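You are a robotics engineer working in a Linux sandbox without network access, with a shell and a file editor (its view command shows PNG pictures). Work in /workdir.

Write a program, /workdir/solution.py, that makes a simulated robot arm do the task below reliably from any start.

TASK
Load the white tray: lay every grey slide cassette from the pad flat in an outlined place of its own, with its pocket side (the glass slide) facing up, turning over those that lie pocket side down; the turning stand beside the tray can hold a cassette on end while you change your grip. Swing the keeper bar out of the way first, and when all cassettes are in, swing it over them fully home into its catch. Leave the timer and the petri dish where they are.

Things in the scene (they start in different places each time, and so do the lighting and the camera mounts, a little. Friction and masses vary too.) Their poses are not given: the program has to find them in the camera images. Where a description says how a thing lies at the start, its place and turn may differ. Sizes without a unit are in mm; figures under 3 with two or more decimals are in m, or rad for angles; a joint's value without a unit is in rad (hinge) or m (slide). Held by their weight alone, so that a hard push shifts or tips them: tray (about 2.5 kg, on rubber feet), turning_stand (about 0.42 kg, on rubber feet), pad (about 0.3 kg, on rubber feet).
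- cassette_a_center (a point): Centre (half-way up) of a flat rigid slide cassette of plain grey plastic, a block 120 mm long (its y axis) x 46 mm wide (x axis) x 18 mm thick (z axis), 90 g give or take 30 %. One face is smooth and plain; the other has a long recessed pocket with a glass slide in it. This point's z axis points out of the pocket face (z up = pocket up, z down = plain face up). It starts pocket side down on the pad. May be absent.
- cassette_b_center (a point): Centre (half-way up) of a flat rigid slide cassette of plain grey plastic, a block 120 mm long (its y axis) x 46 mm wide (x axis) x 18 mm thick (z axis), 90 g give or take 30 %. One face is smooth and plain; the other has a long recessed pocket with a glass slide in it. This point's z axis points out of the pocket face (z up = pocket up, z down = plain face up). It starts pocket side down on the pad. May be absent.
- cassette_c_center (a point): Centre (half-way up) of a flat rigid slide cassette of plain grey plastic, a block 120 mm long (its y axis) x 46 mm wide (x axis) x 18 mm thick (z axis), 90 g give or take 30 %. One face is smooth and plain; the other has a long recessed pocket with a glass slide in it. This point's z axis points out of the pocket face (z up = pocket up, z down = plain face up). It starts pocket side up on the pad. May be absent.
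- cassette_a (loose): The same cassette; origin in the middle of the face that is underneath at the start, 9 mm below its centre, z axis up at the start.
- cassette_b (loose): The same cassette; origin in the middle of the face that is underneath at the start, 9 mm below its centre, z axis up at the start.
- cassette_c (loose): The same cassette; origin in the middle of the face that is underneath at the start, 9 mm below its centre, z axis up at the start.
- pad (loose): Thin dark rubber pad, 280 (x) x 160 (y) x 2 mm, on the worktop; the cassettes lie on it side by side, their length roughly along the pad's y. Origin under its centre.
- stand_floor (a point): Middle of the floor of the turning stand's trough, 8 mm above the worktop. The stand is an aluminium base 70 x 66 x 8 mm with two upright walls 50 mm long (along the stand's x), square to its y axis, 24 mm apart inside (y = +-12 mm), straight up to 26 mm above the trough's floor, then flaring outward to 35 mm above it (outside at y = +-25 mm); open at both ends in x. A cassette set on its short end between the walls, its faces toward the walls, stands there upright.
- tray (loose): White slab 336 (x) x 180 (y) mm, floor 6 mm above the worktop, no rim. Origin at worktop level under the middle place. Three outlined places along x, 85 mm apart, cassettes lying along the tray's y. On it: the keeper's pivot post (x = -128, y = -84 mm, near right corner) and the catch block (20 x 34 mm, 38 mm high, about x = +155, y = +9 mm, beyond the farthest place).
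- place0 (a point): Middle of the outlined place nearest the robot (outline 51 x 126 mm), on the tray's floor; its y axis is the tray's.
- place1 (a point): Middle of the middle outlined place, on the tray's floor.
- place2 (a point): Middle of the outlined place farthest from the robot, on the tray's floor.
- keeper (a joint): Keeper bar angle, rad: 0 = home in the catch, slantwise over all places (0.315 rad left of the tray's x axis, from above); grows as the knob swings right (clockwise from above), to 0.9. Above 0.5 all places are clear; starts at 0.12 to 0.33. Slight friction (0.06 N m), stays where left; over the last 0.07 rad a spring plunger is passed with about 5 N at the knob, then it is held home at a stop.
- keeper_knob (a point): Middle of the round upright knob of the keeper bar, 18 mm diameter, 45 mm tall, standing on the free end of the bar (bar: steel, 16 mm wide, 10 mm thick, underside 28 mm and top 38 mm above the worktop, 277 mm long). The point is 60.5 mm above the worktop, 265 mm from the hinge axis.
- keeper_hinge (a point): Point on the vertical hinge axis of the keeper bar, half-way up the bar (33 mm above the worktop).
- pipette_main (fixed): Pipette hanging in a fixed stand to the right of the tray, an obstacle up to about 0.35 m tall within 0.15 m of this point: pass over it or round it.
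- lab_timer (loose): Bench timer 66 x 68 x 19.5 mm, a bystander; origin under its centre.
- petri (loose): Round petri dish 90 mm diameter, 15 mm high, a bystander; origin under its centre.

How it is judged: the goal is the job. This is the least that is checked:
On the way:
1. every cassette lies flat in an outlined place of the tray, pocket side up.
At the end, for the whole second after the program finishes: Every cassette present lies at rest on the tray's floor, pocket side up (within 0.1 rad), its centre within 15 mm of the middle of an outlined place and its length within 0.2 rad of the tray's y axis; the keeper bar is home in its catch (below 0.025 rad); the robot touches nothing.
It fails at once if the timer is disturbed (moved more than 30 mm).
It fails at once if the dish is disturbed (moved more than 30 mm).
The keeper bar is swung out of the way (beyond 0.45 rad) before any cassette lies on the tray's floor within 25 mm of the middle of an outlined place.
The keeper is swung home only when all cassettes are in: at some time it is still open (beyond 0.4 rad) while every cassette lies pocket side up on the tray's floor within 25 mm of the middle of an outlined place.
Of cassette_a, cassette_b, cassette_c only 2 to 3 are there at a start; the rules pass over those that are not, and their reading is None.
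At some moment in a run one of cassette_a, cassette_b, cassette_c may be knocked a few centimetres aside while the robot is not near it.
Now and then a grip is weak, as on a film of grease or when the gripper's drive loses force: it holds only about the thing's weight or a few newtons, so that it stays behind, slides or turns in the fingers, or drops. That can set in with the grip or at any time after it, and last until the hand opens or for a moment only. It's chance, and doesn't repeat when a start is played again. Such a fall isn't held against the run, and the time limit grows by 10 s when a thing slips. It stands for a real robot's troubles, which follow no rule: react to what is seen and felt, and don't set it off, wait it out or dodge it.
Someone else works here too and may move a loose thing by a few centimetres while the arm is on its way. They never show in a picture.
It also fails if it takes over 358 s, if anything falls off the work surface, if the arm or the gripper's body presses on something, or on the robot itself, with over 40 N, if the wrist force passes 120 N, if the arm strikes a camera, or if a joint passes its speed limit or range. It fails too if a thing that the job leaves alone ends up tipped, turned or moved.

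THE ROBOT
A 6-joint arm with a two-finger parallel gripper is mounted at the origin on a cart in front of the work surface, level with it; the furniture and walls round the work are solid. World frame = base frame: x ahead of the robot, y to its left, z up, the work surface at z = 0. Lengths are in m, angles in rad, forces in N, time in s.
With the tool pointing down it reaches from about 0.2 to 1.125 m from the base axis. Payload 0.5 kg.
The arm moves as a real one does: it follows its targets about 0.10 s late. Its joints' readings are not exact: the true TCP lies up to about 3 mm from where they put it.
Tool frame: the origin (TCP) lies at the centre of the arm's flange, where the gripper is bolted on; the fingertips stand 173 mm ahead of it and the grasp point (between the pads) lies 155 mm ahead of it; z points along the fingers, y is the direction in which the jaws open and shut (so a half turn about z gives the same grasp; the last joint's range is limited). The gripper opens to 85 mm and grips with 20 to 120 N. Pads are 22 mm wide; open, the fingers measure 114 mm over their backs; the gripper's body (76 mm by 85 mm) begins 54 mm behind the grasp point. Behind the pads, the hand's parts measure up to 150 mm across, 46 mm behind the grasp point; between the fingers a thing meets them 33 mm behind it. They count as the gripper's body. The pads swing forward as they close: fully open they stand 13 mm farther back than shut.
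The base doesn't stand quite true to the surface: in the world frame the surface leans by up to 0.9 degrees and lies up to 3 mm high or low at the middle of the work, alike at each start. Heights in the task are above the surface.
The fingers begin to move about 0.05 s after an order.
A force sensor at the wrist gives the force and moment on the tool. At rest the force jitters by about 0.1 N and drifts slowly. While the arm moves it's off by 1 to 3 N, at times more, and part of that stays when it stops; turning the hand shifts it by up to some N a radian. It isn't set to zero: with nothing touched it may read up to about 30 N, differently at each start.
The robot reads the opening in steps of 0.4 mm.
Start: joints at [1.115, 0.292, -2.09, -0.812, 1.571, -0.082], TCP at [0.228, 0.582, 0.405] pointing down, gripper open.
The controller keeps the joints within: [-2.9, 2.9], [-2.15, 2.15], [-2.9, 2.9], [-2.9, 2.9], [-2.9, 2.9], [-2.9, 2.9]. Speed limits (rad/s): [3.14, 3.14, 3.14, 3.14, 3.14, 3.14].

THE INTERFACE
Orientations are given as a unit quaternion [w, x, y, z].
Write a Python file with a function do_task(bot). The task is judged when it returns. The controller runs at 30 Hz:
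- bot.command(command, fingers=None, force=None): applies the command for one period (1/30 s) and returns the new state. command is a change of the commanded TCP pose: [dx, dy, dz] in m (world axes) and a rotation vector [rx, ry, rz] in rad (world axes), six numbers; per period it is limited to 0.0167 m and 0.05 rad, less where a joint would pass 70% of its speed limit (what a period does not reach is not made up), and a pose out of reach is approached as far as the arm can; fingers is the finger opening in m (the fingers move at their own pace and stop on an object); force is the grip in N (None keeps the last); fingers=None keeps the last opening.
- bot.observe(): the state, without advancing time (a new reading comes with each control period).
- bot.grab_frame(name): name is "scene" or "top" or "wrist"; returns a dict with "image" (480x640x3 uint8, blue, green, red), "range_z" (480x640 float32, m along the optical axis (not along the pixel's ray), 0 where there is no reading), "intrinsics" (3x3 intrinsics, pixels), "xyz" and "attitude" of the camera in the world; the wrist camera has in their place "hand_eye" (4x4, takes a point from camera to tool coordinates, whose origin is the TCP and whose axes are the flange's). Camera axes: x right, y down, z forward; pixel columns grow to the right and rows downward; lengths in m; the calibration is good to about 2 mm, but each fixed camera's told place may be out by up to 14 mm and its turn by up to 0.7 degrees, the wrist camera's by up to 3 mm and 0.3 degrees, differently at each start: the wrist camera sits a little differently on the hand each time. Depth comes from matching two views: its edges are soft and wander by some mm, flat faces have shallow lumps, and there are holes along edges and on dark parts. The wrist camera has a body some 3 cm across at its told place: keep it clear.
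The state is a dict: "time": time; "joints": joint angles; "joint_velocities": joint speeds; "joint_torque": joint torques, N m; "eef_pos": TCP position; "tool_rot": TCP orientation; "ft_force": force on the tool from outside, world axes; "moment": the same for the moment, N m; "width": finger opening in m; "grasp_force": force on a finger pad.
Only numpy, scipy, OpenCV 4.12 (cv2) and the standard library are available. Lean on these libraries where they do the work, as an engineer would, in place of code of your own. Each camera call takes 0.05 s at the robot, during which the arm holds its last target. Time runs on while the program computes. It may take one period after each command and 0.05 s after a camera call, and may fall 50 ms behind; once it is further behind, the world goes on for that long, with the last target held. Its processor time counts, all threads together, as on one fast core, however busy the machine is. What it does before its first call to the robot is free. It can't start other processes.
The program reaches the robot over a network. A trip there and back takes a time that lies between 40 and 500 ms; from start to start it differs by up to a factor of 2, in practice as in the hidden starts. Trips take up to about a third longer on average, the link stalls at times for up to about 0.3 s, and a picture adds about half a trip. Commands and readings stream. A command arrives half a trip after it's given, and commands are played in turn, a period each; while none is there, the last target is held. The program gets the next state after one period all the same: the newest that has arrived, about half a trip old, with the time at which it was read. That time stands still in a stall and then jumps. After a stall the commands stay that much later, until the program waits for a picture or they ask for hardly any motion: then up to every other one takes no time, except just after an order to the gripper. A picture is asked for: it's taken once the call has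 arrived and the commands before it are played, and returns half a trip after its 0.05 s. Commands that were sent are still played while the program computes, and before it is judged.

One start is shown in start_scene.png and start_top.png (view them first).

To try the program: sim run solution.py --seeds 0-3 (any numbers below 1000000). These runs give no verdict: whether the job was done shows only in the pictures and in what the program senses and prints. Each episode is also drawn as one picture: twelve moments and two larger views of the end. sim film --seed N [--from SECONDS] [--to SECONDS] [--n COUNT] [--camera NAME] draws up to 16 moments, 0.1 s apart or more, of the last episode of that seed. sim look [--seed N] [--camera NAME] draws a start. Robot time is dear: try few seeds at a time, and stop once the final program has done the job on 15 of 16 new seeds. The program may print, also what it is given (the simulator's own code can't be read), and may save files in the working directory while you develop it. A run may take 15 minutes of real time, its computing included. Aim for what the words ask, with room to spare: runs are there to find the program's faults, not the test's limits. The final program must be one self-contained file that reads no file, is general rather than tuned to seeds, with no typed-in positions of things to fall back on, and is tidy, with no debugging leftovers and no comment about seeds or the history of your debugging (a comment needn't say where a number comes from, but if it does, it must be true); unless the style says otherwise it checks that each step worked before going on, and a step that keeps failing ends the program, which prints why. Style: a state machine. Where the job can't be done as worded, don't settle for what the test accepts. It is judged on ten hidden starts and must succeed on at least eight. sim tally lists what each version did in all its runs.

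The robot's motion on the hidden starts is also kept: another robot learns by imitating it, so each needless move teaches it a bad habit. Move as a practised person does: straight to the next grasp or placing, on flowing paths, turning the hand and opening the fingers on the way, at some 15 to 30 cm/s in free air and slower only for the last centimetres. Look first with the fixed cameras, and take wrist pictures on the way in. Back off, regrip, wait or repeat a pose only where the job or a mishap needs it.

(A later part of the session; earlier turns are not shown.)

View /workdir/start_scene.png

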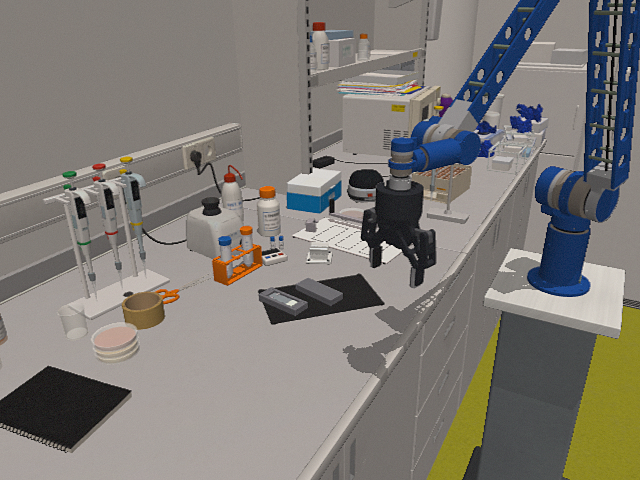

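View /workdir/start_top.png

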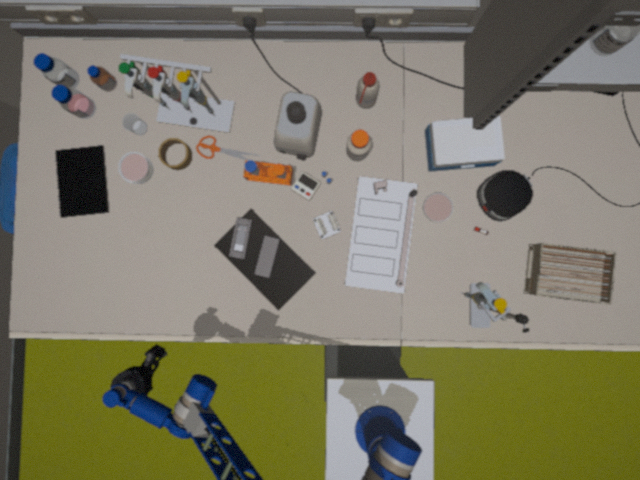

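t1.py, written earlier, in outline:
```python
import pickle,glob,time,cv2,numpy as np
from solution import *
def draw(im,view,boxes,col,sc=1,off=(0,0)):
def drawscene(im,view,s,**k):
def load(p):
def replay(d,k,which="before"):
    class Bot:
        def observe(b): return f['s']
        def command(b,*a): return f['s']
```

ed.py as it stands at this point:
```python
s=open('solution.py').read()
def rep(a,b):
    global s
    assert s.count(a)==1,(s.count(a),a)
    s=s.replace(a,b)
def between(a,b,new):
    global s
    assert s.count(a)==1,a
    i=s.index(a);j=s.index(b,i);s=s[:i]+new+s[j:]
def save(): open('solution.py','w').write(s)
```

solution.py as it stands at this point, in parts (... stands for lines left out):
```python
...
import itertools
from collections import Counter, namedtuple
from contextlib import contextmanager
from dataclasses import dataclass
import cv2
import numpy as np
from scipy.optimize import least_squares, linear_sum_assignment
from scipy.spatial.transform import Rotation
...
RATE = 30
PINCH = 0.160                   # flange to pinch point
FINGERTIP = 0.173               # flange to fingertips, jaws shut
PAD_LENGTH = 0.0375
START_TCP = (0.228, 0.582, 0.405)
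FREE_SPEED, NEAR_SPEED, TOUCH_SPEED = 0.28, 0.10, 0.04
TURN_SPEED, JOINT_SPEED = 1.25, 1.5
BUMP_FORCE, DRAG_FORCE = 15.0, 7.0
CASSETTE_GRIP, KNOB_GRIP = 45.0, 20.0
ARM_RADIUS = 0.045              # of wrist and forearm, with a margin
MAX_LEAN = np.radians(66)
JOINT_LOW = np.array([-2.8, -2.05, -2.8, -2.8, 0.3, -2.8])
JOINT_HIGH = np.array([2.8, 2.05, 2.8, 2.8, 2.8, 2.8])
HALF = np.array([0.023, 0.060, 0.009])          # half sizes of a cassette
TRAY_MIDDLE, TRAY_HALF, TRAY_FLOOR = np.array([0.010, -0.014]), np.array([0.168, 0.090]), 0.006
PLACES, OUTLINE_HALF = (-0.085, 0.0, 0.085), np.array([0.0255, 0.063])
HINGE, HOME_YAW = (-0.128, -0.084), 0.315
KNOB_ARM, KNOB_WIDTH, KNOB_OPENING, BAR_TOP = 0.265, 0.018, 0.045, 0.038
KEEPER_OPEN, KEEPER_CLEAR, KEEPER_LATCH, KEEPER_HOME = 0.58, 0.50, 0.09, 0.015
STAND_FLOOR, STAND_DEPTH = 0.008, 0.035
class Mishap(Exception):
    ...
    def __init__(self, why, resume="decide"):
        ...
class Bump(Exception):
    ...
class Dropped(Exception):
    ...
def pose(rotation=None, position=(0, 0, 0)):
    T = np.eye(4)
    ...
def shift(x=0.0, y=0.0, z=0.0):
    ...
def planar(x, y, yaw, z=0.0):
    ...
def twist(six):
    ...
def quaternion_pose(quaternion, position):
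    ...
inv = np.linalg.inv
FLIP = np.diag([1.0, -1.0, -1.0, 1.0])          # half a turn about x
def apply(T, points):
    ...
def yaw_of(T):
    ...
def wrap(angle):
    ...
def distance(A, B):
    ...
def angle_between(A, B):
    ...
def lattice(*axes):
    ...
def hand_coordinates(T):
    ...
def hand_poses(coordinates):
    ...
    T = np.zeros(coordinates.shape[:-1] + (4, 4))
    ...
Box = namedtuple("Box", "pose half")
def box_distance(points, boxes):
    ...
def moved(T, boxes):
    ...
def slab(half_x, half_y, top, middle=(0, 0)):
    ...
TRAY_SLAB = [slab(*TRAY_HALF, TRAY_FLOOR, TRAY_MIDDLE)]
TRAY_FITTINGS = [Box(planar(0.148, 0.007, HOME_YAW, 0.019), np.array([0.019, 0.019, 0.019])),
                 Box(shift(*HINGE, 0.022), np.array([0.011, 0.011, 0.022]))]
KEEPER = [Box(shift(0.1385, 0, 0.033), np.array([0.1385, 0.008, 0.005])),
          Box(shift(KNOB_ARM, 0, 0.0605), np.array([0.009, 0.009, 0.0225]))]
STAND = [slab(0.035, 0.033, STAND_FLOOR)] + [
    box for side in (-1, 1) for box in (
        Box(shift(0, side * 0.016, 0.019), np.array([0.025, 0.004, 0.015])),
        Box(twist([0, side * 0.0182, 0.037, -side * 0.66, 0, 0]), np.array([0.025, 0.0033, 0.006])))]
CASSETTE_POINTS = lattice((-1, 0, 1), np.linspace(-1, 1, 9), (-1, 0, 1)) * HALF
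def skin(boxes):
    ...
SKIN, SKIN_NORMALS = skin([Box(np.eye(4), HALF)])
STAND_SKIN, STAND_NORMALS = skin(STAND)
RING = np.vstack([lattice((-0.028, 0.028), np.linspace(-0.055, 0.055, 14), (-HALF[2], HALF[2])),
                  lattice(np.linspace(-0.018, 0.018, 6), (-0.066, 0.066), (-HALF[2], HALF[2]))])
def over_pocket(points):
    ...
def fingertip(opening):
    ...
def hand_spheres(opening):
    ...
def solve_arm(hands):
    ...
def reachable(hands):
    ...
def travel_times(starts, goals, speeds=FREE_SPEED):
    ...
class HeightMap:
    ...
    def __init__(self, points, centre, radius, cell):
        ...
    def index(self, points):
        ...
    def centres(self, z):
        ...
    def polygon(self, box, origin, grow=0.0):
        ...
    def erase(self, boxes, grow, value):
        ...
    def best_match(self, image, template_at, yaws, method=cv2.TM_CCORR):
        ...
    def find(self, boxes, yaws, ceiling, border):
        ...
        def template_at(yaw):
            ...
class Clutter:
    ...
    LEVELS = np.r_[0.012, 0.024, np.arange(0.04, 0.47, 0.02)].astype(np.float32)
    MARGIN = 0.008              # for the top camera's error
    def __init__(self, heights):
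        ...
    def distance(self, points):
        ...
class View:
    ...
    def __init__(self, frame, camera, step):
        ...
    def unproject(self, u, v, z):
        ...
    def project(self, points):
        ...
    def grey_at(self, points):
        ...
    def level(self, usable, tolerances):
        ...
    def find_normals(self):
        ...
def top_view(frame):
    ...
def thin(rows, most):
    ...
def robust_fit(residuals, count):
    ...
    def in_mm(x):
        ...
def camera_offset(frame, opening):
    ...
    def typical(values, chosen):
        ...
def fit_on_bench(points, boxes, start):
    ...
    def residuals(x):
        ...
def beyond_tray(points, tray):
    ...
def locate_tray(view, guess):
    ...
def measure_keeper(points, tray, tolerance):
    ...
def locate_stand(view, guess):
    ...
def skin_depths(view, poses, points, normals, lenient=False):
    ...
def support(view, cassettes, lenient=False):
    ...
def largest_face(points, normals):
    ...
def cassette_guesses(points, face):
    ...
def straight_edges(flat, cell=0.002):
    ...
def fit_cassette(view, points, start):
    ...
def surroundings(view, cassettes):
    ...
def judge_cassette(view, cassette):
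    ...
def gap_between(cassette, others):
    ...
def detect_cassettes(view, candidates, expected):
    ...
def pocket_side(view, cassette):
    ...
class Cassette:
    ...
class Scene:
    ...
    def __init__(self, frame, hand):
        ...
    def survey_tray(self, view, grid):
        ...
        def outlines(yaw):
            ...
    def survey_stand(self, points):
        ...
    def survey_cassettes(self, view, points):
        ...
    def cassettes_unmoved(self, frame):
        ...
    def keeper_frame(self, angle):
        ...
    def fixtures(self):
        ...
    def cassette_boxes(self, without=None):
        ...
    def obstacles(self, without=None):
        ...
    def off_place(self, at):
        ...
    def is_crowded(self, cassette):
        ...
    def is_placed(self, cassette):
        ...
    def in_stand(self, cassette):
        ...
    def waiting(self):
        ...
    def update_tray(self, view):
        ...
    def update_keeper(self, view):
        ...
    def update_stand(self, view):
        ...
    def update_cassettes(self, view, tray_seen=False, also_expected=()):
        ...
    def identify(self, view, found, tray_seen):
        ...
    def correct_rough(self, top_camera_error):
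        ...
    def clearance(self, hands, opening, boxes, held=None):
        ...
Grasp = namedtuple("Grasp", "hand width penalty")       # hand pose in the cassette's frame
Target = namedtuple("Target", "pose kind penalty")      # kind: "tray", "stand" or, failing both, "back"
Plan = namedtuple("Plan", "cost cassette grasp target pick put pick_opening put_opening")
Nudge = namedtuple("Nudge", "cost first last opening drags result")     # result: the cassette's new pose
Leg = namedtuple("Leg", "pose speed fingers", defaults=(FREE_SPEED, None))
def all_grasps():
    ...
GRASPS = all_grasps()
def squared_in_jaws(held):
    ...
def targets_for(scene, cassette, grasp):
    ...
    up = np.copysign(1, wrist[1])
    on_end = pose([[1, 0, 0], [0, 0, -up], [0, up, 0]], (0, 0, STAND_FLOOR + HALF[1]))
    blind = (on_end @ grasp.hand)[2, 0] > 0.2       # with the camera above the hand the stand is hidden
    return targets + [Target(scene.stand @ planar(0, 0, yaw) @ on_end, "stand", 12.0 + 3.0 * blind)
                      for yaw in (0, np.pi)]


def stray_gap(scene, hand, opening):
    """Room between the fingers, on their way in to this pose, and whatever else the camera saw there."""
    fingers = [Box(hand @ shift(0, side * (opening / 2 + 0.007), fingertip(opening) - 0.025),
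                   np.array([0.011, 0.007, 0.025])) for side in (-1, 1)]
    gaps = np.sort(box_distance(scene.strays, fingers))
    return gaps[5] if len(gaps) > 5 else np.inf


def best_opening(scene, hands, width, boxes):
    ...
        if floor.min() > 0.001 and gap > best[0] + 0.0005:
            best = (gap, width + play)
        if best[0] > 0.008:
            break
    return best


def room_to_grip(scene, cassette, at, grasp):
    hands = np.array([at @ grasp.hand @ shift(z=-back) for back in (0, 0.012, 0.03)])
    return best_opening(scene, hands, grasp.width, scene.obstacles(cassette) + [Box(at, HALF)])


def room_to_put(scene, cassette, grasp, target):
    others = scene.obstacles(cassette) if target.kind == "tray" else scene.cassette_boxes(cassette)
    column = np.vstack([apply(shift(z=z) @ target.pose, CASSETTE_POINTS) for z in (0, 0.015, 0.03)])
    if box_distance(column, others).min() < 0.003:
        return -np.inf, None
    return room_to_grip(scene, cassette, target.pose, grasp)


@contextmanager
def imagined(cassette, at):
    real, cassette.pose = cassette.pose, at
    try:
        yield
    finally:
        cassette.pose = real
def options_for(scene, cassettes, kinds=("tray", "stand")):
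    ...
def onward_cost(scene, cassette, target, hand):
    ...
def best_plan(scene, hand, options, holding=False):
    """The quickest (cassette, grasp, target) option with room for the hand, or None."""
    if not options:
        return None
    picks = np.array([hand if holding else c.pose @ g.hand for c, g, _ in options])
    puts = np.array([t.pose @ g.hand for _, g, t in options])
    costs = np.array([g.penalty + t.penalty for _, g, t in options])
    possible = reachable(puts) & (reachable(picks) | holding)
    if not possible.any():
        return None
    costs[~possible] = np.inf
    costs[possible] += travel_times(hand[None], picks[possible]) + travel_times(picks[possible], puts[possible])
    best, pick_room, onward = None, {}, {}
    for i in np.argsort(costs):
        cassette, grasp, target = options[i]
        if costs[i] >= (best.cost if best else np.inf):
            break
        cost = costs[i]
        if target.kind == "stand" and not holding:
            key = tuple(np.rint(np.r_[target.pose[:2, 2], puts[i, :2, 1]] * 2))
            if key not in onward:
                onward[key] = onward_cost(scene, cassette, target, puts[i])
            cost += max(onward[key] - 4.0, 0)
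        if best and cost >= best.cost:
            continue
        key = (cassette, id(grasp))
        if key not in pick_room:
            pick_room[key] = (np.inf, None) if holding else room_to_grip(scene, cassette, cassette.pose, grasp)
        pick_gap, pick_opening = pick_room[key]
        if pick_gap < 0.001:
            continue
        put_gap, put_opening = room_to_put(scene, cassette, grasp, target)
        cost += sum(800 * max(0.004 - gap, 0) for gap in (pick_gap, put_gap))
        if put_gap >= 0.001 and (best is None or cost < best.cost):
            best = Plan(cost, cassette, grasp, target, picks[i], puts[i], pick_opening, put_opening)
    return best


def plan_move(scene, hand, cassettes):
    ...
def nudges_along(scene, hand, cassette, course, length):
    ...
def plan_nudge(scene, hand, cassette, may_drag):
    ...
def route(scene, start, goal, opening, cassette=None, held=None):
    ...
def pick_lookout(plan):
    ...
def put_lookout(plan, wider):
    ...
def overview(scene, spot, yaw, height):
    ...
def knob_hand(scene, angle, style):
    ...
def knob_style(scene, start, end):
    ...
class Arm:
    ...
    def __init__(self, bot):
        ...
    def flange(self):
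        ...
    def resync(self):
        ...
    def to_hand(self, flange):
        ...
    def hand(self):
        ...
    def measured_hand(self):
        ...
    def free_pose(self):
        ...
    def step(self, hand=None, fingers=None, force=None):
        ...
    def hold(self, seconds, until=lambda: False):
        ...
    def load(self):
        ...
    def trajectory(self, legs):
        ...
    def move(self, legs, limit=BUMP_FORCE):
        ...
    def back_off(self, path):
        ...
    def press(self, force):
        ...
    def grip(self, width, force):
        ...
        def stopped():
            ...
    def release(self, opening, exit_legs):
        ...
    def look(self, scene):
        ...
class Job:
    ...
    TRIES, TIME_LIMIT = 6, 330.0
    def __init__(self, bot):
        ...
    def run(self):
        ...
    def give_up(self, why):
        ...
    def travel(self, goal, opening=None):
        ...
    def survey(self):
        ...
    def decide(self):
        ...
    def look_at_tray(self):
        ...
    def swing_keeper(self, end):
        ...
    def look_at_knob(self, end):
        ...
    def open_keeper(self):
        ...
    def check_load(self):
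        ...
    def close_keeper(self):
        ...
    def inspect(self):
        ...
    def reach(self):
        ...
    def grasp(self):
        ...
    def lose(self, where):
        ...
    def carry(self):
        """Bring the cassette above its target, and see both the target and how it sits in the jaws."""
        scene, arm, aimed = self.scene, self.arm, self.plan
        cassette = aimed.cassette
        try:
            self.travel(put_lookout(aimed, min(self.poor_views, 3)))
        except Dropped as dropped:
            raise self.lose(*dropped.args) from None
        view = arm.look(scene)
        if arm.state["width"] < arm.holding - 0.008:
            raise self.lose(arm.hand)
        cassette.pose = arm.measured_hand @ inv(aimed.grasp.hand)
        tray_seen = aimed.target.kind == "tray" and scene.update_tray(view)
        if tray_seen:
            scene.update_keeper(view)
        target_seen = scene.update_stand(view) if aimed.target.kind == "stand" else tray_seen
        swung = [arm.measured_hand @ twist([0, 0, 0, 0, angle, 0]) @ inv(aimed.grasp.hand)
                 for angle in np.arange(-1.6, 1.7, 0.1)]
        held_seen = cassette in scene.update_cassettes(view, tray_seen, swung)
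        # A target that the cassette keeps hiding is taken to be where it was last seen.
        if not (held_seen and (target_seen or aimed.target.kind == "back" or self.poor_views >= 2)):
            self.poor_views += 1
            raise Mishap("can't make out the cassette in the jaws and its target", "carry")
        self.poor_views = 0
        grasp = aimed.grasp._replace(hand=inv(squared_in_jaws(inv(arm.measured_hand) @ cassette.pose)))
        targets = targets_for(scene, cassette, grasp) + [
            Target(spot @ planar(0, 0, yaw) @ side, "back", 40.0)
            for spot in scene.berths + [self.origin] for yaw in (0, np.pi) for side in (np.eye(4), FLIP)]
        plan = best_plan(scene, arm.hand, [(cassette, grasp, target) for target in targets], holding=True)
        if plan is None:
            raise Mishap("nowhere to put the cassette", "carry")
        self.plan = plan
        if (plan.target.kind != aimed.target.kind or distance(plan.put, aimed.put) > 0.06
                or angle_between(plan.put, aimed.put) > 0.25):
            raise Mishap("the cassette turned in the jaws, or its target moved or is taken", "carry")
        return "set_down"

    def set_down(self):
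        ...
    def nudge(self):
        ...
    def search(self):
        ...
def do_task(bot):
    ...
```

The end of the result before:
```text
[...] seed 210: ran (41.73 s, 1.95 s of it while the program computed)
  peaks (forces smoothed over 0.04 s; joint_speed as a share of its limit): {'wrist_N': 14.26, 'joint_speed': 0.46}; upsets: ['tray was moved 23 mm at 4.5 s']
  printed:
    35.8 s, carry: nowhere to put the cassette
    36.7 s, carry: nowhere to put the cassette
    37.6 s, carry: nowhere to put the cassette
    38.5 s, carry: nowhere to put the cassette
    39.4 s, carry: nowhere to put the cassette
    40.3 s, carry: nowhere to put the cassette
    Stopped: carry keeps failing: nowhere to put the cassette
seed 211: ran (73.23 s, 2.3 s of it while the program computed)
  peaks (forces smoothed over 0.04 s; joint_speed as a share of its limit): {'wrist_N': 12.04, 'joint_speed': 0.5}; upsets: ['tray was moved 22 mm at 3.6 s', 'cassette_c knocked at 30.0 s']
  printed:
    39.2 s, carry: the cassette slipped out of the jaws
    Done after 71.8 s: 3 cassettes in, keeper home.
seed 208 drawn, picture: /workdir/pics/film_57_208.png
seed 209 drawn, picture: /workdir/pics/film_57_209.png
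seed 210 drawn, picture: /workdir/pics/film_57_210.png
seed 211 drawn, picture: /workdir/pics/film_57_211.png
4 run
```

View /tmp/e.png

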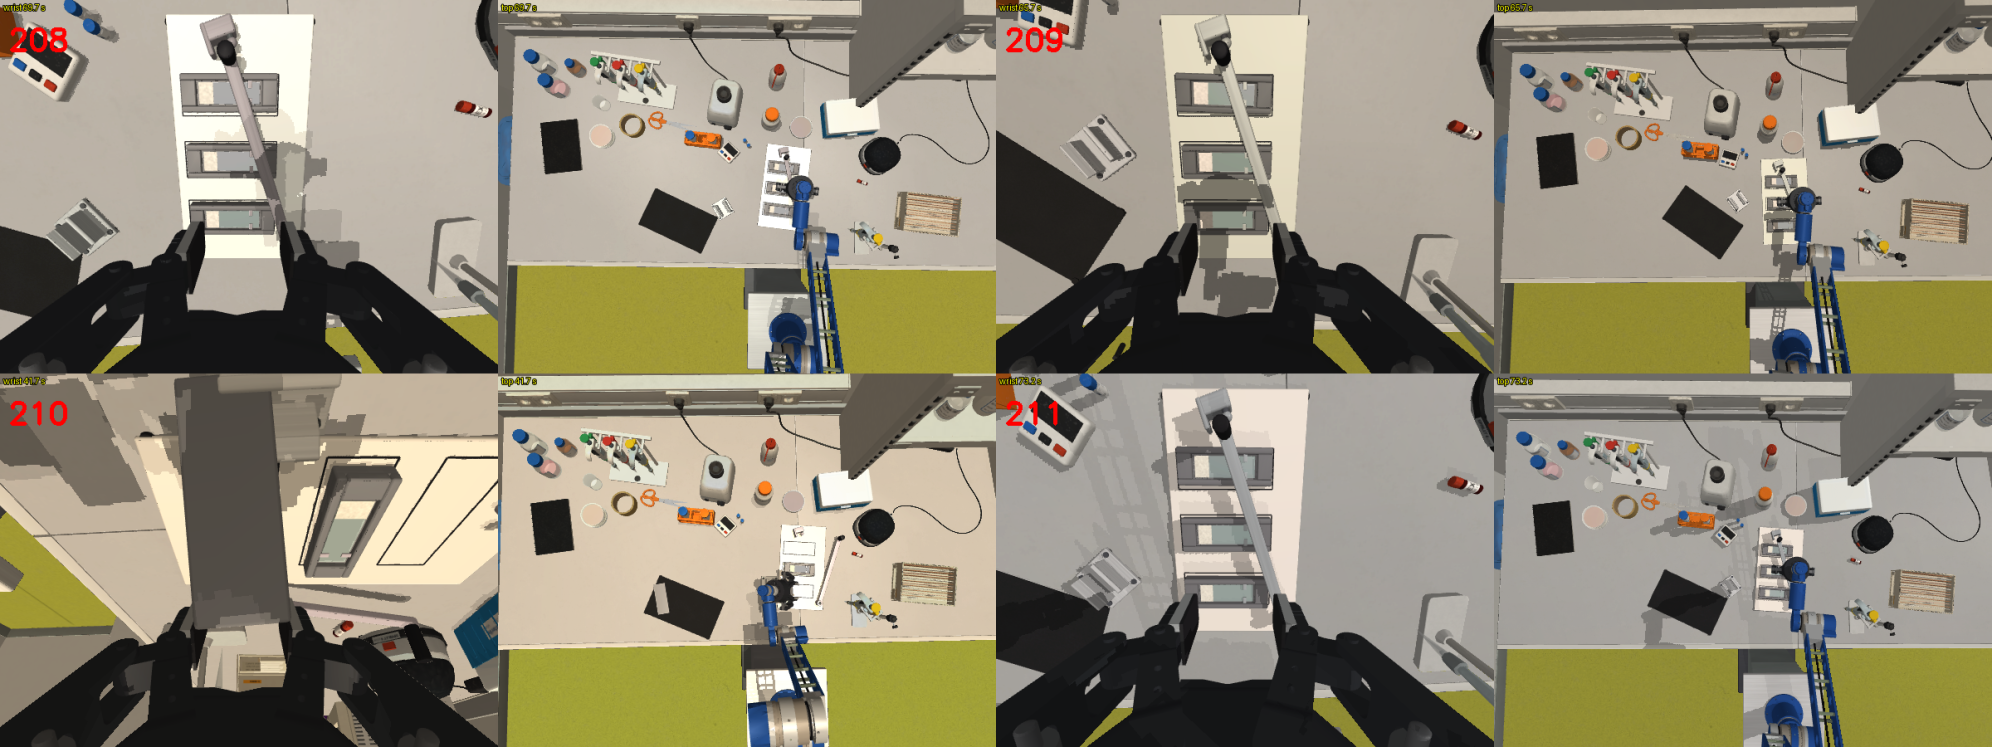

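```bash
cd /workdir && sim film --seed 210 --from 27 --to 38 --n 12 --camera wrist; cat > t17.py <<'E'
from t1 import *
import solution as S
np.set_printoptions(suppress=True,precision=3,linewidth=200)
d=load(glob.glob('runs/28_*')[0]);s,V,arm=replay(d,6,'after')
c=max(s.cassettes,key=lambda c:c.pose[2,3]);H=arm.measured_hand;g0=inv(c.pose)@H;print(g0[:3,3],np.degrees(hand_coordinates(H)[3:]))
for slide in (0,.012,.024):
  for a in np.arange(-1.8,1.9,.2):
    held=twist([0,0,0,0,a,0])@inv(shift(0,np.sign(g0[1,3])*slide)@g0);c.pose=H@held;g=Grasp(inv(held),.046,0)
    T=targets_for(s,c,g)+[Target(p@planar(0,0,y)@f,'back',40.) for p in s.berths for y in(0,np.pi) for f in(np.eye(4),FLIP)]
    p=best_plan(s,H,[(c,g,t) for t in T],True)
    own=s.clearance(H[None],.068,[Box(c.pose,HALF)])[0]
    print(slide,round(a,1),'tilt',round(np.degrees(np.arcsin(c.pose[2,1]*np.sign(g0[1,3])))),'own',own,p and (p.target.kind,np.degrees(hand_coordinates(p.put)[3:]).round(),round(p.cost,1)))
E
python3 t17.py
```

```text
picture: /workdir/pics/part_2_210.png
[-0.001  0.028  0.01 ] [-96.307  34.624  -0.623]
0 -1.8 tilt -77 own [-0.012] None
0 -1.6 tilt -88 own [0.002] ('stand', array([-68.,  33.,   0.]), np.float64(13.9))
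0 -1.4 tilt -80 own [0.01] ('tray', array([-96., -45.,   0.]), np.float64(1.1))
0 -1.2 tilt -68 own [0.01] ('tray', array([-96., -34.,   0.]), np.float64(1.0))
0 -1.0 tilt -57 own [0.01] ('tray', array([-96., -22.,   0.]), np.float64(0.1))
0 -0.8 tilt -45 own [0.01] ('tray', array([-96., -11.,   0.]), np.float64(0.0))
0 -0.6 tilt -34 own [0.01] ('tray', array([-96.,   1.,   0.]), np.float64(0.0))
0 -0.4 tilt -23 own [0.01] ('tray', array([-95.,  12.,   0.]), np.float64(0.0))
0 -0.2 tilt -11 own [0.01] ('tray', array([-95.,  24.,   0.]), np.float64(0.0))
0 -0.0 tilt 0 own [0.01] ('tray', array([-95.,  35.,   0.]), np.float64(0.3))
0 0.2 tilt 12 own [0.01] ('stand', array([-68., -44.,  -0.]), np.float64(16.2))
0 0.4 tilt 23 own [0.01] ('stand', array([-68., -32.,  -0.]), np.float64(16.1))
0 0.6 tilt 35 own [0.01] ('stand', array([-68., -21.,  -0.]), np.float64(16.0))
0 0.8 tilt 46 own [0.007] ('stand', array([-68.,  -9.,  -0.]), np.float64(12.9))
0 1.0 tilt 58 own [0.006] ('stand', array([-68.,   2.,  -0.]), np.float64(12.8))
0 1.2 tilt 69 own [0.004] ('stand', array([-68.,  14.,  -0.]), np.float64(12.8))
0 1.4 tilt 81 own [0.001] ('stand', array([-68.,  25.,  -0.]), np.float64(15.0))
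0 1.6 tilt 88 own [0.001] ('stand', array([-68.,  37.,  -0.]), np.float64(15.1))
0 1.8 tilt 77 own [0.005] ('stand', array([-68.,  48.,  -0.]), np.float64(12.7))
0.012 -1.8 tilt -77 own [-0.012] None
0.012 -1.6 tilt -88 own [0.002] ('stand', array([-68.,  33.,   0.]), np.float64(14.0))
0.012 -1.4 tilt -80 own [0.01] ('tray', array([-96., -45.,   0.]), np.float64(1.1))
0.012 -1.2 tilt -68 own [0.01] ('tray', array([-96., -34.,   0.]), np.float64(1.0))
0.012 -1.0 tilt -57 own [0.01] ('tray', array([-96., -22.,   0.]), np.float64(0.1))
0.012 -0.8 tilt -45 own [0.01] ('tray', array([-96., -11.,   0.]), np.float64(0.0))
0.012 -0.6 tilt -34 own [0.01] ('tray', array([-96.,   1.,   0.]), np.float64(0.0))
0.012 -0.4 tilt -23 own [0.01] ('tray', array([-95.,  12.,   0.]), np.float64(0.0))
0.012 -0.2 tilt -11 own [0.01] ('tray', array([-95.,  24.,   0.]), np.float64(0.0))
0.012 -0.0 tilt 0 own [0.01] ('tray', array([-95.,  35.,   0.]), np.float64(0.3))
0.012 0.2 tilt 12 own [0.01] ('tray', array([85., 46.,  0.]), np.float64(2.5))
0.012 0.4 tilt 23 own [0.01] ('stand', array([-68., -32.,  -0.]), np.float64(16.1))
0.012 0.6 tilt 35 own [0.01] ('stand', array([-68., -21.,  -0.]), np.float64(16.0))
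0.012 0.8 tilt 46 own [0.01] ('stand', array([-68.,  -9.,  -0.]), np.float64(12.9))
0.012 1.0 tilt 58 own [0.01] ('stand', array([-68.,   2.,  -0.]), np.float64(12.8))
0.012 1.2 tilt 69 own [0.01] ('stand', array([-68.,  14.,  -0.]), np.float64(12.8))
0.012 1.4 tilt 81 own [0.01] ('stand', array([-68.,  25.,  -0.]), np.float64(12.7))
0.012 1.6 tilt 88 own [0.01] ('stand', array([-68.,  37.,  -0.]), np.float64(12.7))
0.012 1.8 tilt 77 own [0.01] ('stand', array([-68.,  48.,  -0.]), np.float64(12.7))
0.024 -1.8 tilt -77 own [-0.012] None
0.024 -1.6 tilt -88 own [0.002] ('back', array([172., -57.,   0.]), np.float64(45.2))
0.024 -1.4 tilt -80 own [0.01] ('tray', array([-96., -45.,   0.]), np.float64(1.1))
0.024 -1.2 tilt -68 own [0.01] ('tray', array([-96., -34.,   0.]), np.float64(1.0))
0.024 -1.0 tilt -57 own [0.01] ('tray', array([-96., -22.,   0.]), np.float64(0.1))
0.024 -0.8 tilt -45 own [0.01] ('tray', array([-96., -11.,   0.]), np.float64(0.0))
0.024 -0.6 tilt -34 own [0.01] ('tray', array([-96.,   1.,   0.]), np.float64(0.0))
0.024 -0.4 tilt -23 own [0.01] ('tray', array([-95.,  12.,   0.]), np.float64(0.0))
0.024 -0.2 tilt -11 own [0.01] ('tray', array([-95.,  24.,   0.]), np.float64(0.0))
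0.024 -0.0 tilt 0 own [0.01] ('tray', array([85., 35.,  0.]), np.float64(2.5))
0.024 0.2 tilt 12 own [0.01] ('tray', array([85., 46.,  0.]), np.float64(2.5))
0.024 0.4 tilt 23 own [0.01] ('stand', array([-68., -32.,  -0.]), np.float64(16.1))
0.024 0.6 tilt 35 own [0.01] ('stand', array([-68., -21.,  -0.]), np.float64(16.0))
0.024 0.8 tilt 46 own [0.01] ('stand', array([-68.,  -9.,  -0.]), np.float64(12.9))
0.024 1.0 tilt 58 own [0.01] ('stand', array([-68.,   2.,  -0.]), np.float64(12.9))
0.024 1.2 tilt 69 own [0.01] ('stand', array([-68.,  14.,  -0.]), np.float64(12.8))
0.024 1.4 tilt 81 own [0.01] ('stand', array([-68.,  25.,  -0.]), np.float64(12.7))
0.024 1.6 tilt 88 own [0.01] ('stand', array([-68.,  37.,  -0.]), np.float64(12.7))
0.024 1.8 tilt 77 own [0.01] ('stand', array([-68.,  48.,  -0.]), np.float64(12.7))
```

View /workdir/pics/part_2_210.png

```bash
cd /workdir && sim film --seed 210 --from 29 --to 37 --n 12 --camera scene
```

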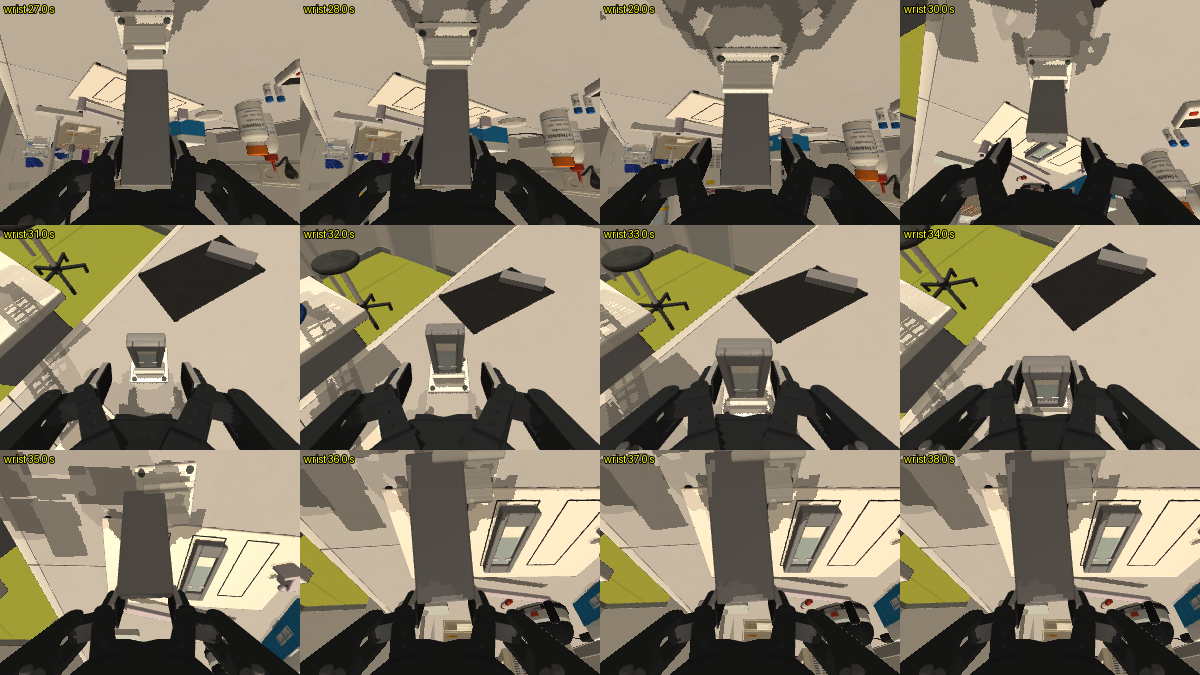

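```text
picture: /workdir/pics/part_3_210.png
```

View /workdir/pics/part_3_210.png

```bash
cd /workdir && sim film --seed 210 --from 34.4 --to 36 --n 2 --camera scene; sim film --seed 210 --from 34.0 --to 36.2 --n 12 --camera wrist
```

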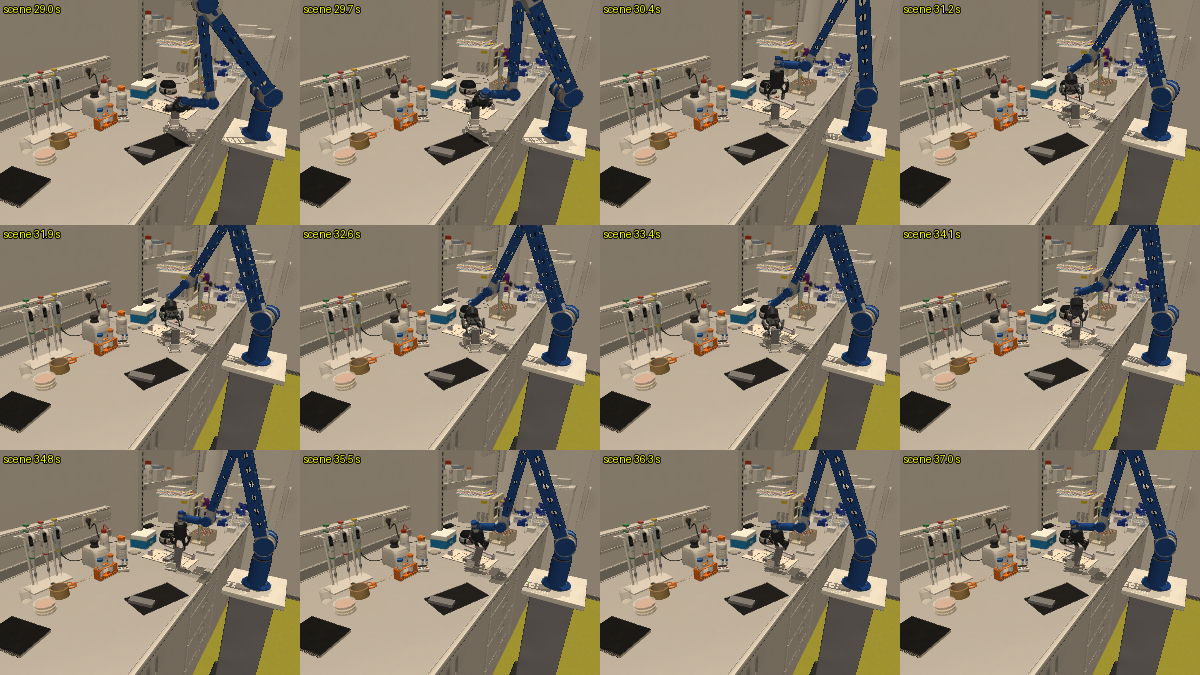

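```text
picture: /workdir/pics/part_4_210.png
picture: /workdir/pics/part_5_210.png
```

View /workdir/pics/part_5_210.png

View /workdir/pics/film_57_210.png

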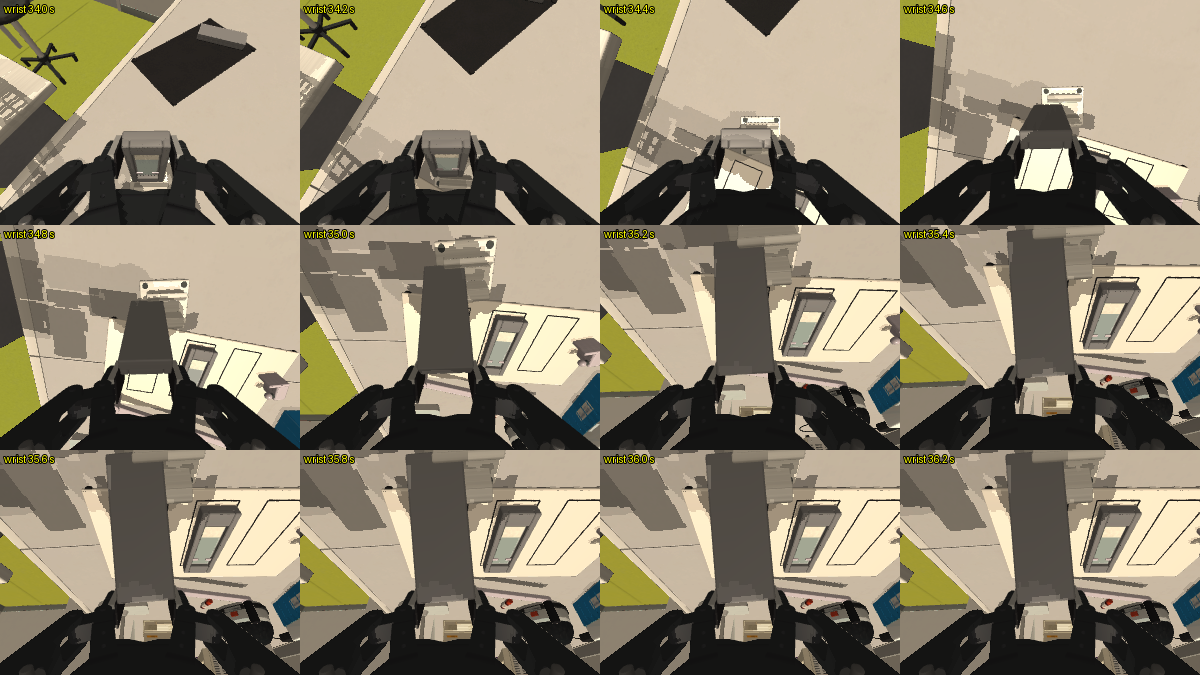

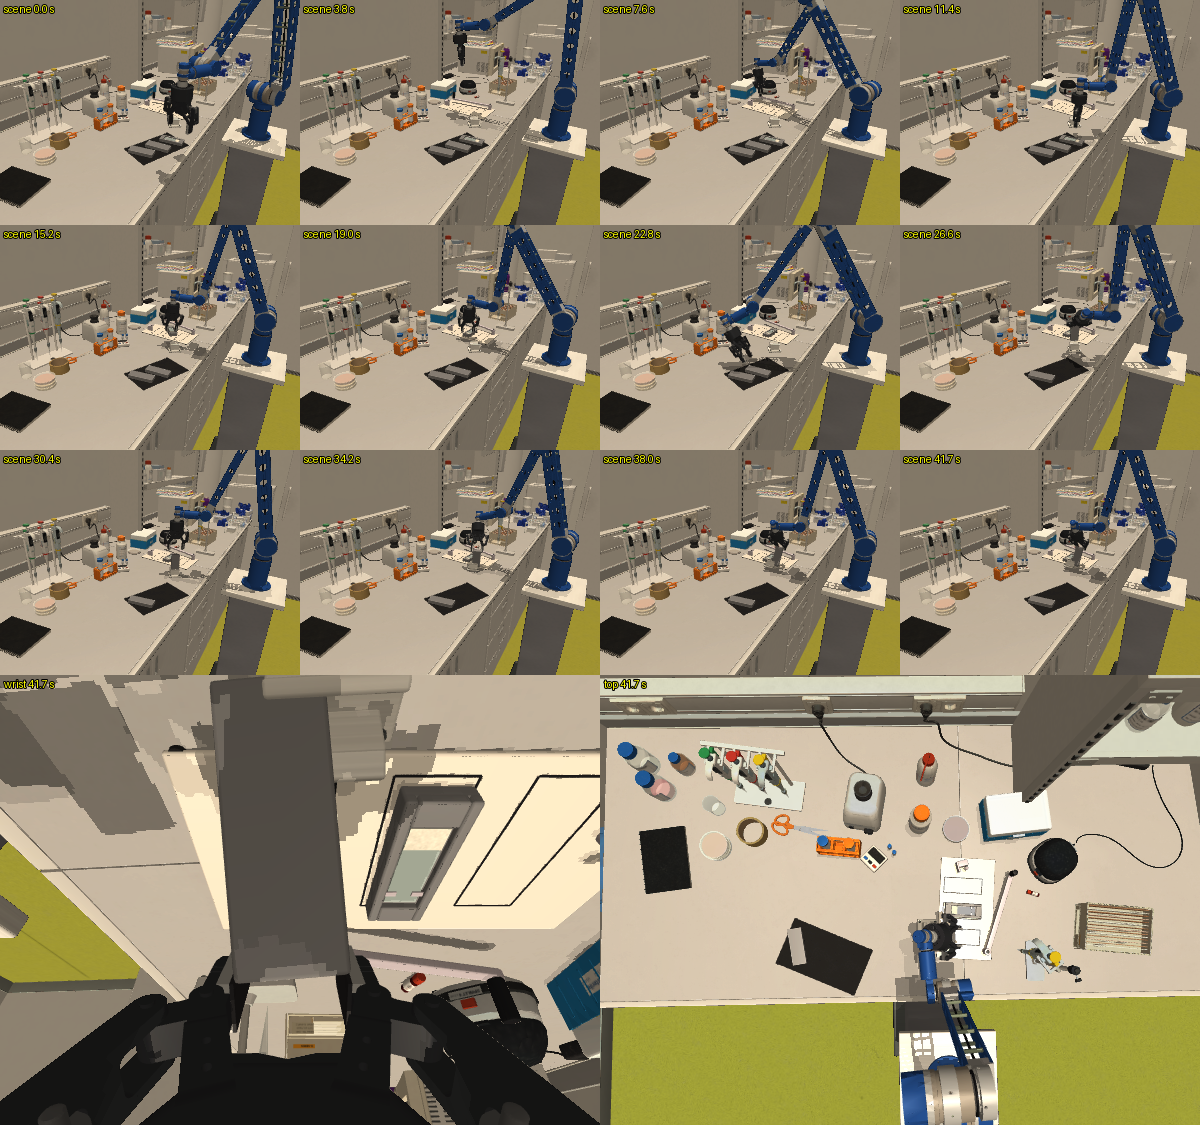

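```bash
cd /workdir && cp solution.py v2.py && python3 - <<'E'
from ed import *
rep("""        targets = targets_for(scene, cassette, grasp) + [
            Target(spot @ planar(0, 0, yaw) @ side, "back", 40.0)
            for spot in scene.berths + [self.origin] for yaw in (0, np.pi) for side in (np.eye(4), FLIP)]
""","""        targets = targets_for(scene, cassette, grasp) + ways_back(scene.berths + [self.origin])
""")
rep("""def stray_gap(scene""","""def ways_back(spots):
    \"\"\"Last resorts: lay the cassette down either way up, or let go just above if the fingers stick out below.\"\"\"
    return [Target(shift(z=drop) @ spot @ planar(0, 0, yaw) @ side, "back", 40.0 + 1000 * drop)
            for spot, yaw, side, drop in itertools.product(spots, (0, np.pi), (np.eye(4), FLIP), (0, 0.01, 0.025))]


def stray_gap(scene""")
between("""        if plan is None:
            raise Mishap("nowhere to put""","""        return "set_down\"""","""        self.plan = plan or aimed._replace(grasp=grasp)
        if plan is None or (plan.target.kind != aimed.target.kind or distance(plan.put, aimed.put) > 0.06
                            or angle_between(plan.put, aimed.put) > 0.25):
            sag = STAND_FLOOR + STAND_DEPTH + 0.015 - apply(cassette.pose, CASSETTE_POINTS)[:, 2].min()
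            if sag > 0:     # its lower end may have caught on something
                arm.exit = [Leg(shift(z=sag) @ arm.hand, NEAR_SPEED)]
            self.poor_views = self.poor_views + 1 if plan is None else 0
            raise Mishap("the cassette turned in the jaws, or its target moved or is taken", "carry")
""")
rep("""        self.poor_views = 0
        grasp = aimed""","""        grasp = aimed""")
rep("""        return "set_down"
""","""        self.poor_views = 0
        return "set_down"
""")
save()
E
sed -n '/    def carry/,/    def set_down/p' solution.py
cat > t17.py <<'E'
from t1 import *
import solution as S
np.set_printoptions(suppress=True,precision=3,linewidth=200)
d=load(glob.glob('runs/28_*')[0]);s,V,arm=replay(d,6,'after')
c=max(s.cassettes,key=lambda c:c.pose[2,3]);H=arm.measured_hand;g0=inv(c.pose)@H;sg=np.sign(g0[1,3])
for slide,dz in itertools.product((0,.02,.04),(.005,0,-.012,-.022)):
  o=[];tm=0
  for a in np.arange(-1.6,3.1,.25):
    held=twist([0,0,0,0,a,0])@inv(shift(0,sg*slide,dz)@g0);c.pose=H@held;g=Grasp(inv(held),.046,0)
    own=s.clearance(H[None],.068,[Box(c.pose,HALF)])[0];t=time.time()
    p=best_plan(s,H,[(c,g,t) for t in targets_for(s,c,g)+ways_back(s.berths)],True);tm=max(tm,time.time()-t)
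    o.append((p.target.kind[0]+('%d'%(p.target.penalty-40) if p.target.kind=='back' else '')) if p else 'x' if own<-.003 else 'NONE')
  print(slide,dz,' '.join(o),round(tm,2))
E
python3 t17.py
```

```text
    def carry(self):
        """Bring the cassette above its target, and see both the target and how it sits in the jaws."""
        scene, arm, aimed = self.scene, self.arm, self.plan
        cassette = aimed.cassette
        try:
            self.travel(put_lookout(aimed, min(self.poor_views, 3)))
        except Dropped as dropped:
            raise self.lose(*dropped.args) from None
        view = arm.look(scene)
        if arm.state["width"] < arm.holding - 0.008:
            raise self.lose(arm.hand)
        cassette.pose = arm.measured_hand @ inv(aimed.grasp.hand)
        tray_seen = aimed.target.kind == "tray" and scene.update_tray(view)
        if tray_seen:
            scene.update_keeper(view)
        target_seen = scene.update_stand(view) if aimed.target.kind == "stand" else tray_seen
        swung = [arm.measured_hand @ twist([0, 0, 0, 0, angle, 0]) @ inv(aimed.grasp.hand)
                 for angle in np.arange(-1.6, 1.7, 0.1)]
        held_seen = cassette in scene.update_cassettes(view, tray_seen, swung)
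        # A target that the cassette keeps hiding is taken to be where it was last seen.
        if not (held_seen and (target_seen or aimed.target.kind == "back" or self.poor_views >= 2)):
            self.poor_views += 1
            raise Mishap("can't make out the cassette in the jaws and its target", "carry")
        grasp = aimed.grasp._replace(hand=inv(squared_in_jaws(inv(arm.measured_hand) @ cassette.pose)))
        targets = targets_for(scene, cassette, grasp) + ways_back(scene.berths + [self.origin])
        plan = best_plan(scene, arm.hand, [(cassette, grasp, target) for target in targets], holding=True)
        self.plan = plan or aimed._replace(grasp=grasp)
        if plan is None or (plan.target.kind != aimed.target.kind or distance(plan.put, aimed.put) > 0.06
                            or angle_between(plan.put, aimed.put) > 0.25):
            sag = STAND_FLOOR + STAND_DEPTH + 0.015 - apply(cassette.pose, CASSETTE_POINTS)[:, 2].min()
            if sag > 0:     # its lower end may have caught on something
                arm.exit = [Leg(shift(z=sag) @ arm.hand, NEAR_SPEED)]
            self.poor_views = self.poor_views + 1 if plan is None else 0
            raise Mishap("the cassette turned in the jaws, or its target moved or is taken", "carry")
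        self.poor_views = 0
        return "set_down"

    def set_down(self):
0 0.005 t t t t t t t t s s s s NONE NONE s b25 b25 b25 b25 0.05
0 0 s t t t t t t t s s s s s s s b25 b10 b10 b10 0.03
0 -0.012 x s s b10 t b10 s s s s s s s s s b0 b0 b0 b0 0.05
0 -0.022 x NONE s b25 b10 b25 s s NONE s s s s s s b0 b0 b0 b0 0.07
0.02 0.005 t t t t t t t t s s s s s s s b25 b25 b25 b25 0.04
0.02 0 b0 t t t t t t t s s s s s s s b25 b10 b10 b10 0.03
0.02 -0.012 x b10 b10 b10 t b10 s s s s s s s s s b0 b0 b0 b0 0.05
0.02 -0.022 x NONE b25 b25 b10 b25 s s s s s s s s s b0 b0 b0 b0 0.08
0.04 0.005 t t t t t t t t t s s s s s s b25 b25 b25 b25 0.04
0.04 0 b0 t t t t t t t s s s s s s s b25 b10 b10 b10 0.03
0.04 -0.012 x b10 b10 b10 t b10 s s s s s s s s s b0 b0 b0 b0 0.05
0.04 -0.022 x NONE b25 b25 b10 b25 s s s s s s s s s b0 b0 b0 b0 0.07
```

```bash
cd /workdir && python3 - <<'E'
from ed import *
between("def room_to_grip(","@contextmanager",'''def room_for_hand(scene, at, grasp, boxes):
    hands = np.array([at @ grasp.hand @ shift(z=-back) for back in (0, 0.012, 0.03)])
    return best_opening(scene, hands, grasp.width, boxes)


def room_to_grip(scene, cassette, grasp):
    return room_for_hand(scene, cassette.pose, grasp, scene.obstacles())


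def room_to_put(scene, cassette, grasp, target):
    others = scene.obstacles(cassette) if target.kind == "tray" else scene.cassette_boxes(cassette)
    column = np.vstack([apply(shift(z=z) @ target.pose, CASSETTE_POINTS) for z in (0, 0.015, 0.03)])
    if box_distance(column, others).min() < 0.003:
        return -np.inf, None
    itself = [] if target.kind == "back" else [Box(target.pose, HALF)]
    return room_for_hand(scene, target.pose, grasp, scene.obstacles(cassette) + itself)


''')
rep("room_to_grip(scene, cassette, cassette.pose, grasp)","room_to_grip(scene, cassette, grasp)")
rep("    return room_for_hand(scene, cassette.pose, grasp, scene.obstacles())","    return room_for_hand(scene, cassette.pose, grasp, scene.obstacles(cassette) + [Box(cassette.pose, HALF)])")
save()
E
python3 t17.py; (cat solution.py; echo "DROPS={}"; cat harness_drop.py; cat <<'E'
_tf=targets_for;_wb=ways_back
def targets_for(*a): return [] if _cur[0]=='carry' and _D['n']==3 else _tf(*a)
def ways_back(s): return [t for t in _wb(s[:-1]) if t.penalty>45]
E
) > dev.py; sim run dev.py --seeds 210; python3 show.py runs/29_*
```

```text
0 0.005 t t t t t t t t s s s s NONE b25 s b25 b25 b25 b25 0.03
0 0 s t t t t t t t s s s s s s s b25 b10 b10 b10 0.03
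0 -0.012 b10 s s b10 t b10 s s s s s s s s s b0 b0 b0 b0 0.03
0 -0.022 b25 b25 s b25 b10 b25 s s b25 s s s s s s b0 b0 b0 b0 0.06
0.02 0.005 t t t t t t t t s s s s s s s b25 b25 b25 b25 0.03
0.02 0 b0 t t t t t t t s s s s s s s b25 b10 b10 b10 0.03
0.02 -0.012 b10 b10 b10 b10 t b10 s s s s s s s s s b0 b0 b0 b0 0.04
0.02 -0.022 b25 b25 b25 b25 b10 b25 s s s s s s s s s b0 b0 b0 b0 0.06
0.04 0.005 t t t t t t t t t s s s s s s b25 b25 b25 b25 0.03
0.04 0 b0 t t t t t t t s s s s s s s b25 b10 b10 b10 0.03
0.04 -0.012 b10 b10 b10 b10 t b10 s s s s s s s s s b0 b0 b0 b0 0.04
0.04 -0.022 b25 b25 b25 b25 b10 b25 s s s s s s s s s b0 b0 b0 b0 0.06
seed 210: ran (79.23 s, 2.43 s of it while the program computed)
  peaks (forces smoothed over 0.04 s; joint_speed as a share of its limit): {'wrist_N': 11.52, 'joint_speed': 0.52}; upsets: ['tray was moved 23 mm at 4.6 s', 'cassette_b knocked at 45.8 s']
  printed:
    34.0 s, carry: the cassette turned in the jaws, or its target moved or is taken
    Done after 77.8 s: 3 cassettes in, keeper home.
    /workdir/runs/29_3834.pkl keeper 0.0023 [[-85.9, 0.9, 14.9, 0.002, 1], [84.2, -0.1, 15.1, 0.002, 1], [-0.5, 0.0, 15.0, 0.003, 1]]
seed 210 drawn, picture: /workdir/pics/film_58_210.png
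1 run
0.0 survey 
0.0 open_keeper 
8.2 reach [362.  294.   16.1] [15.  0.  0.] open 0.068 tray
12.0 grasp [359.5 319.3  16.3] [ 6. -0. -0.] open 0.068 tray
13.7 carry 
16.5 set_down [543.9 -58.7  19.9] [86. -0. -0.] open 0.068 tray
17.7 reach [419.4 408.4  20.8] [184. -35.  -0.] open 0.06 stand
20.9 grasp [421.6 407.3  20.7] [184. -35.  -0.] open 0.06 stand
22.4 carry 
25.1 set_down [423.5 137.8  97.1] [125.  55.  -0.] open 0.068 stand
26.7 reach [434.4 122.1  96. ] [125. -55.   0.] open 0.068 tray
29.8 grasp [434.5 122.   96.1] [124. -55.   0.] open 0.068 tray
31.3 carry 
34.0 PRINT 34.0 s, carry: the cassette turned in the jaws, or its target moved or is taken
34.0 carry 
36.3 set_down [389.2 301.3  31.3] [15. 35.  0.] open 0.068 back
37.5 reach [389.  301.2  30.5] [15. 35. -0.] open 0.068 tray
39.0 grasp [391.1 300.4  20.8] [14. 35. -0.] open 0.068 tray
40.5 carry 
43.1 set_down [460.1 -22.2  25.2] [86. 35. -0.] open 0.068 tray
44.4 reach [467.  490.1  20.8] [189. -35.  -1.] open 0.068 stand
47.7 grasp [466.8 489.7  20.8] [190. -35.   0.] open 0.068 stand
49.3 carry 
52.0 set_down [423.9 138.6  97.9] [124.  55.   0.] open 0.068 stand
53.6 reach [467.   12.2  19.8] [84. -0.  1.] open 0.068 tray
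56.3 grasp [469.   15.9  20.3] [85. -0.  0.] open 0.068 tray
57.9 carry 
59.4 set_down [458.9 -52.   20.1] [86. -0.  0.] open 0.068 tray
60.6 reach [435.9 124.  113. ] [124. -55.   0.] open 0.068 tray
63.0 grasp [434.2 123.3 113.1] [125. -55.  -1.] open 0.068 tray
64.5 carry 
67.3 set_down [632.  -19.2  25. ] [86. 35. -0.] open 0.068 tray
68.7 check_load 
71.6 close_keeper 
75.5 inspect 
77.8 PRINT Done after 77.8 s: 3 cassettes in, keeper home.
77.8 PRINT /workdir/runs/29_3834.pkl keeper 0.0023 [[-85.9, 0.9, 14.9, 0.002, 1], [84.2, -0.1, 15.1, 0.002, 1], [-0.5, 0.0, 15.0, 0.003, 1]]
```

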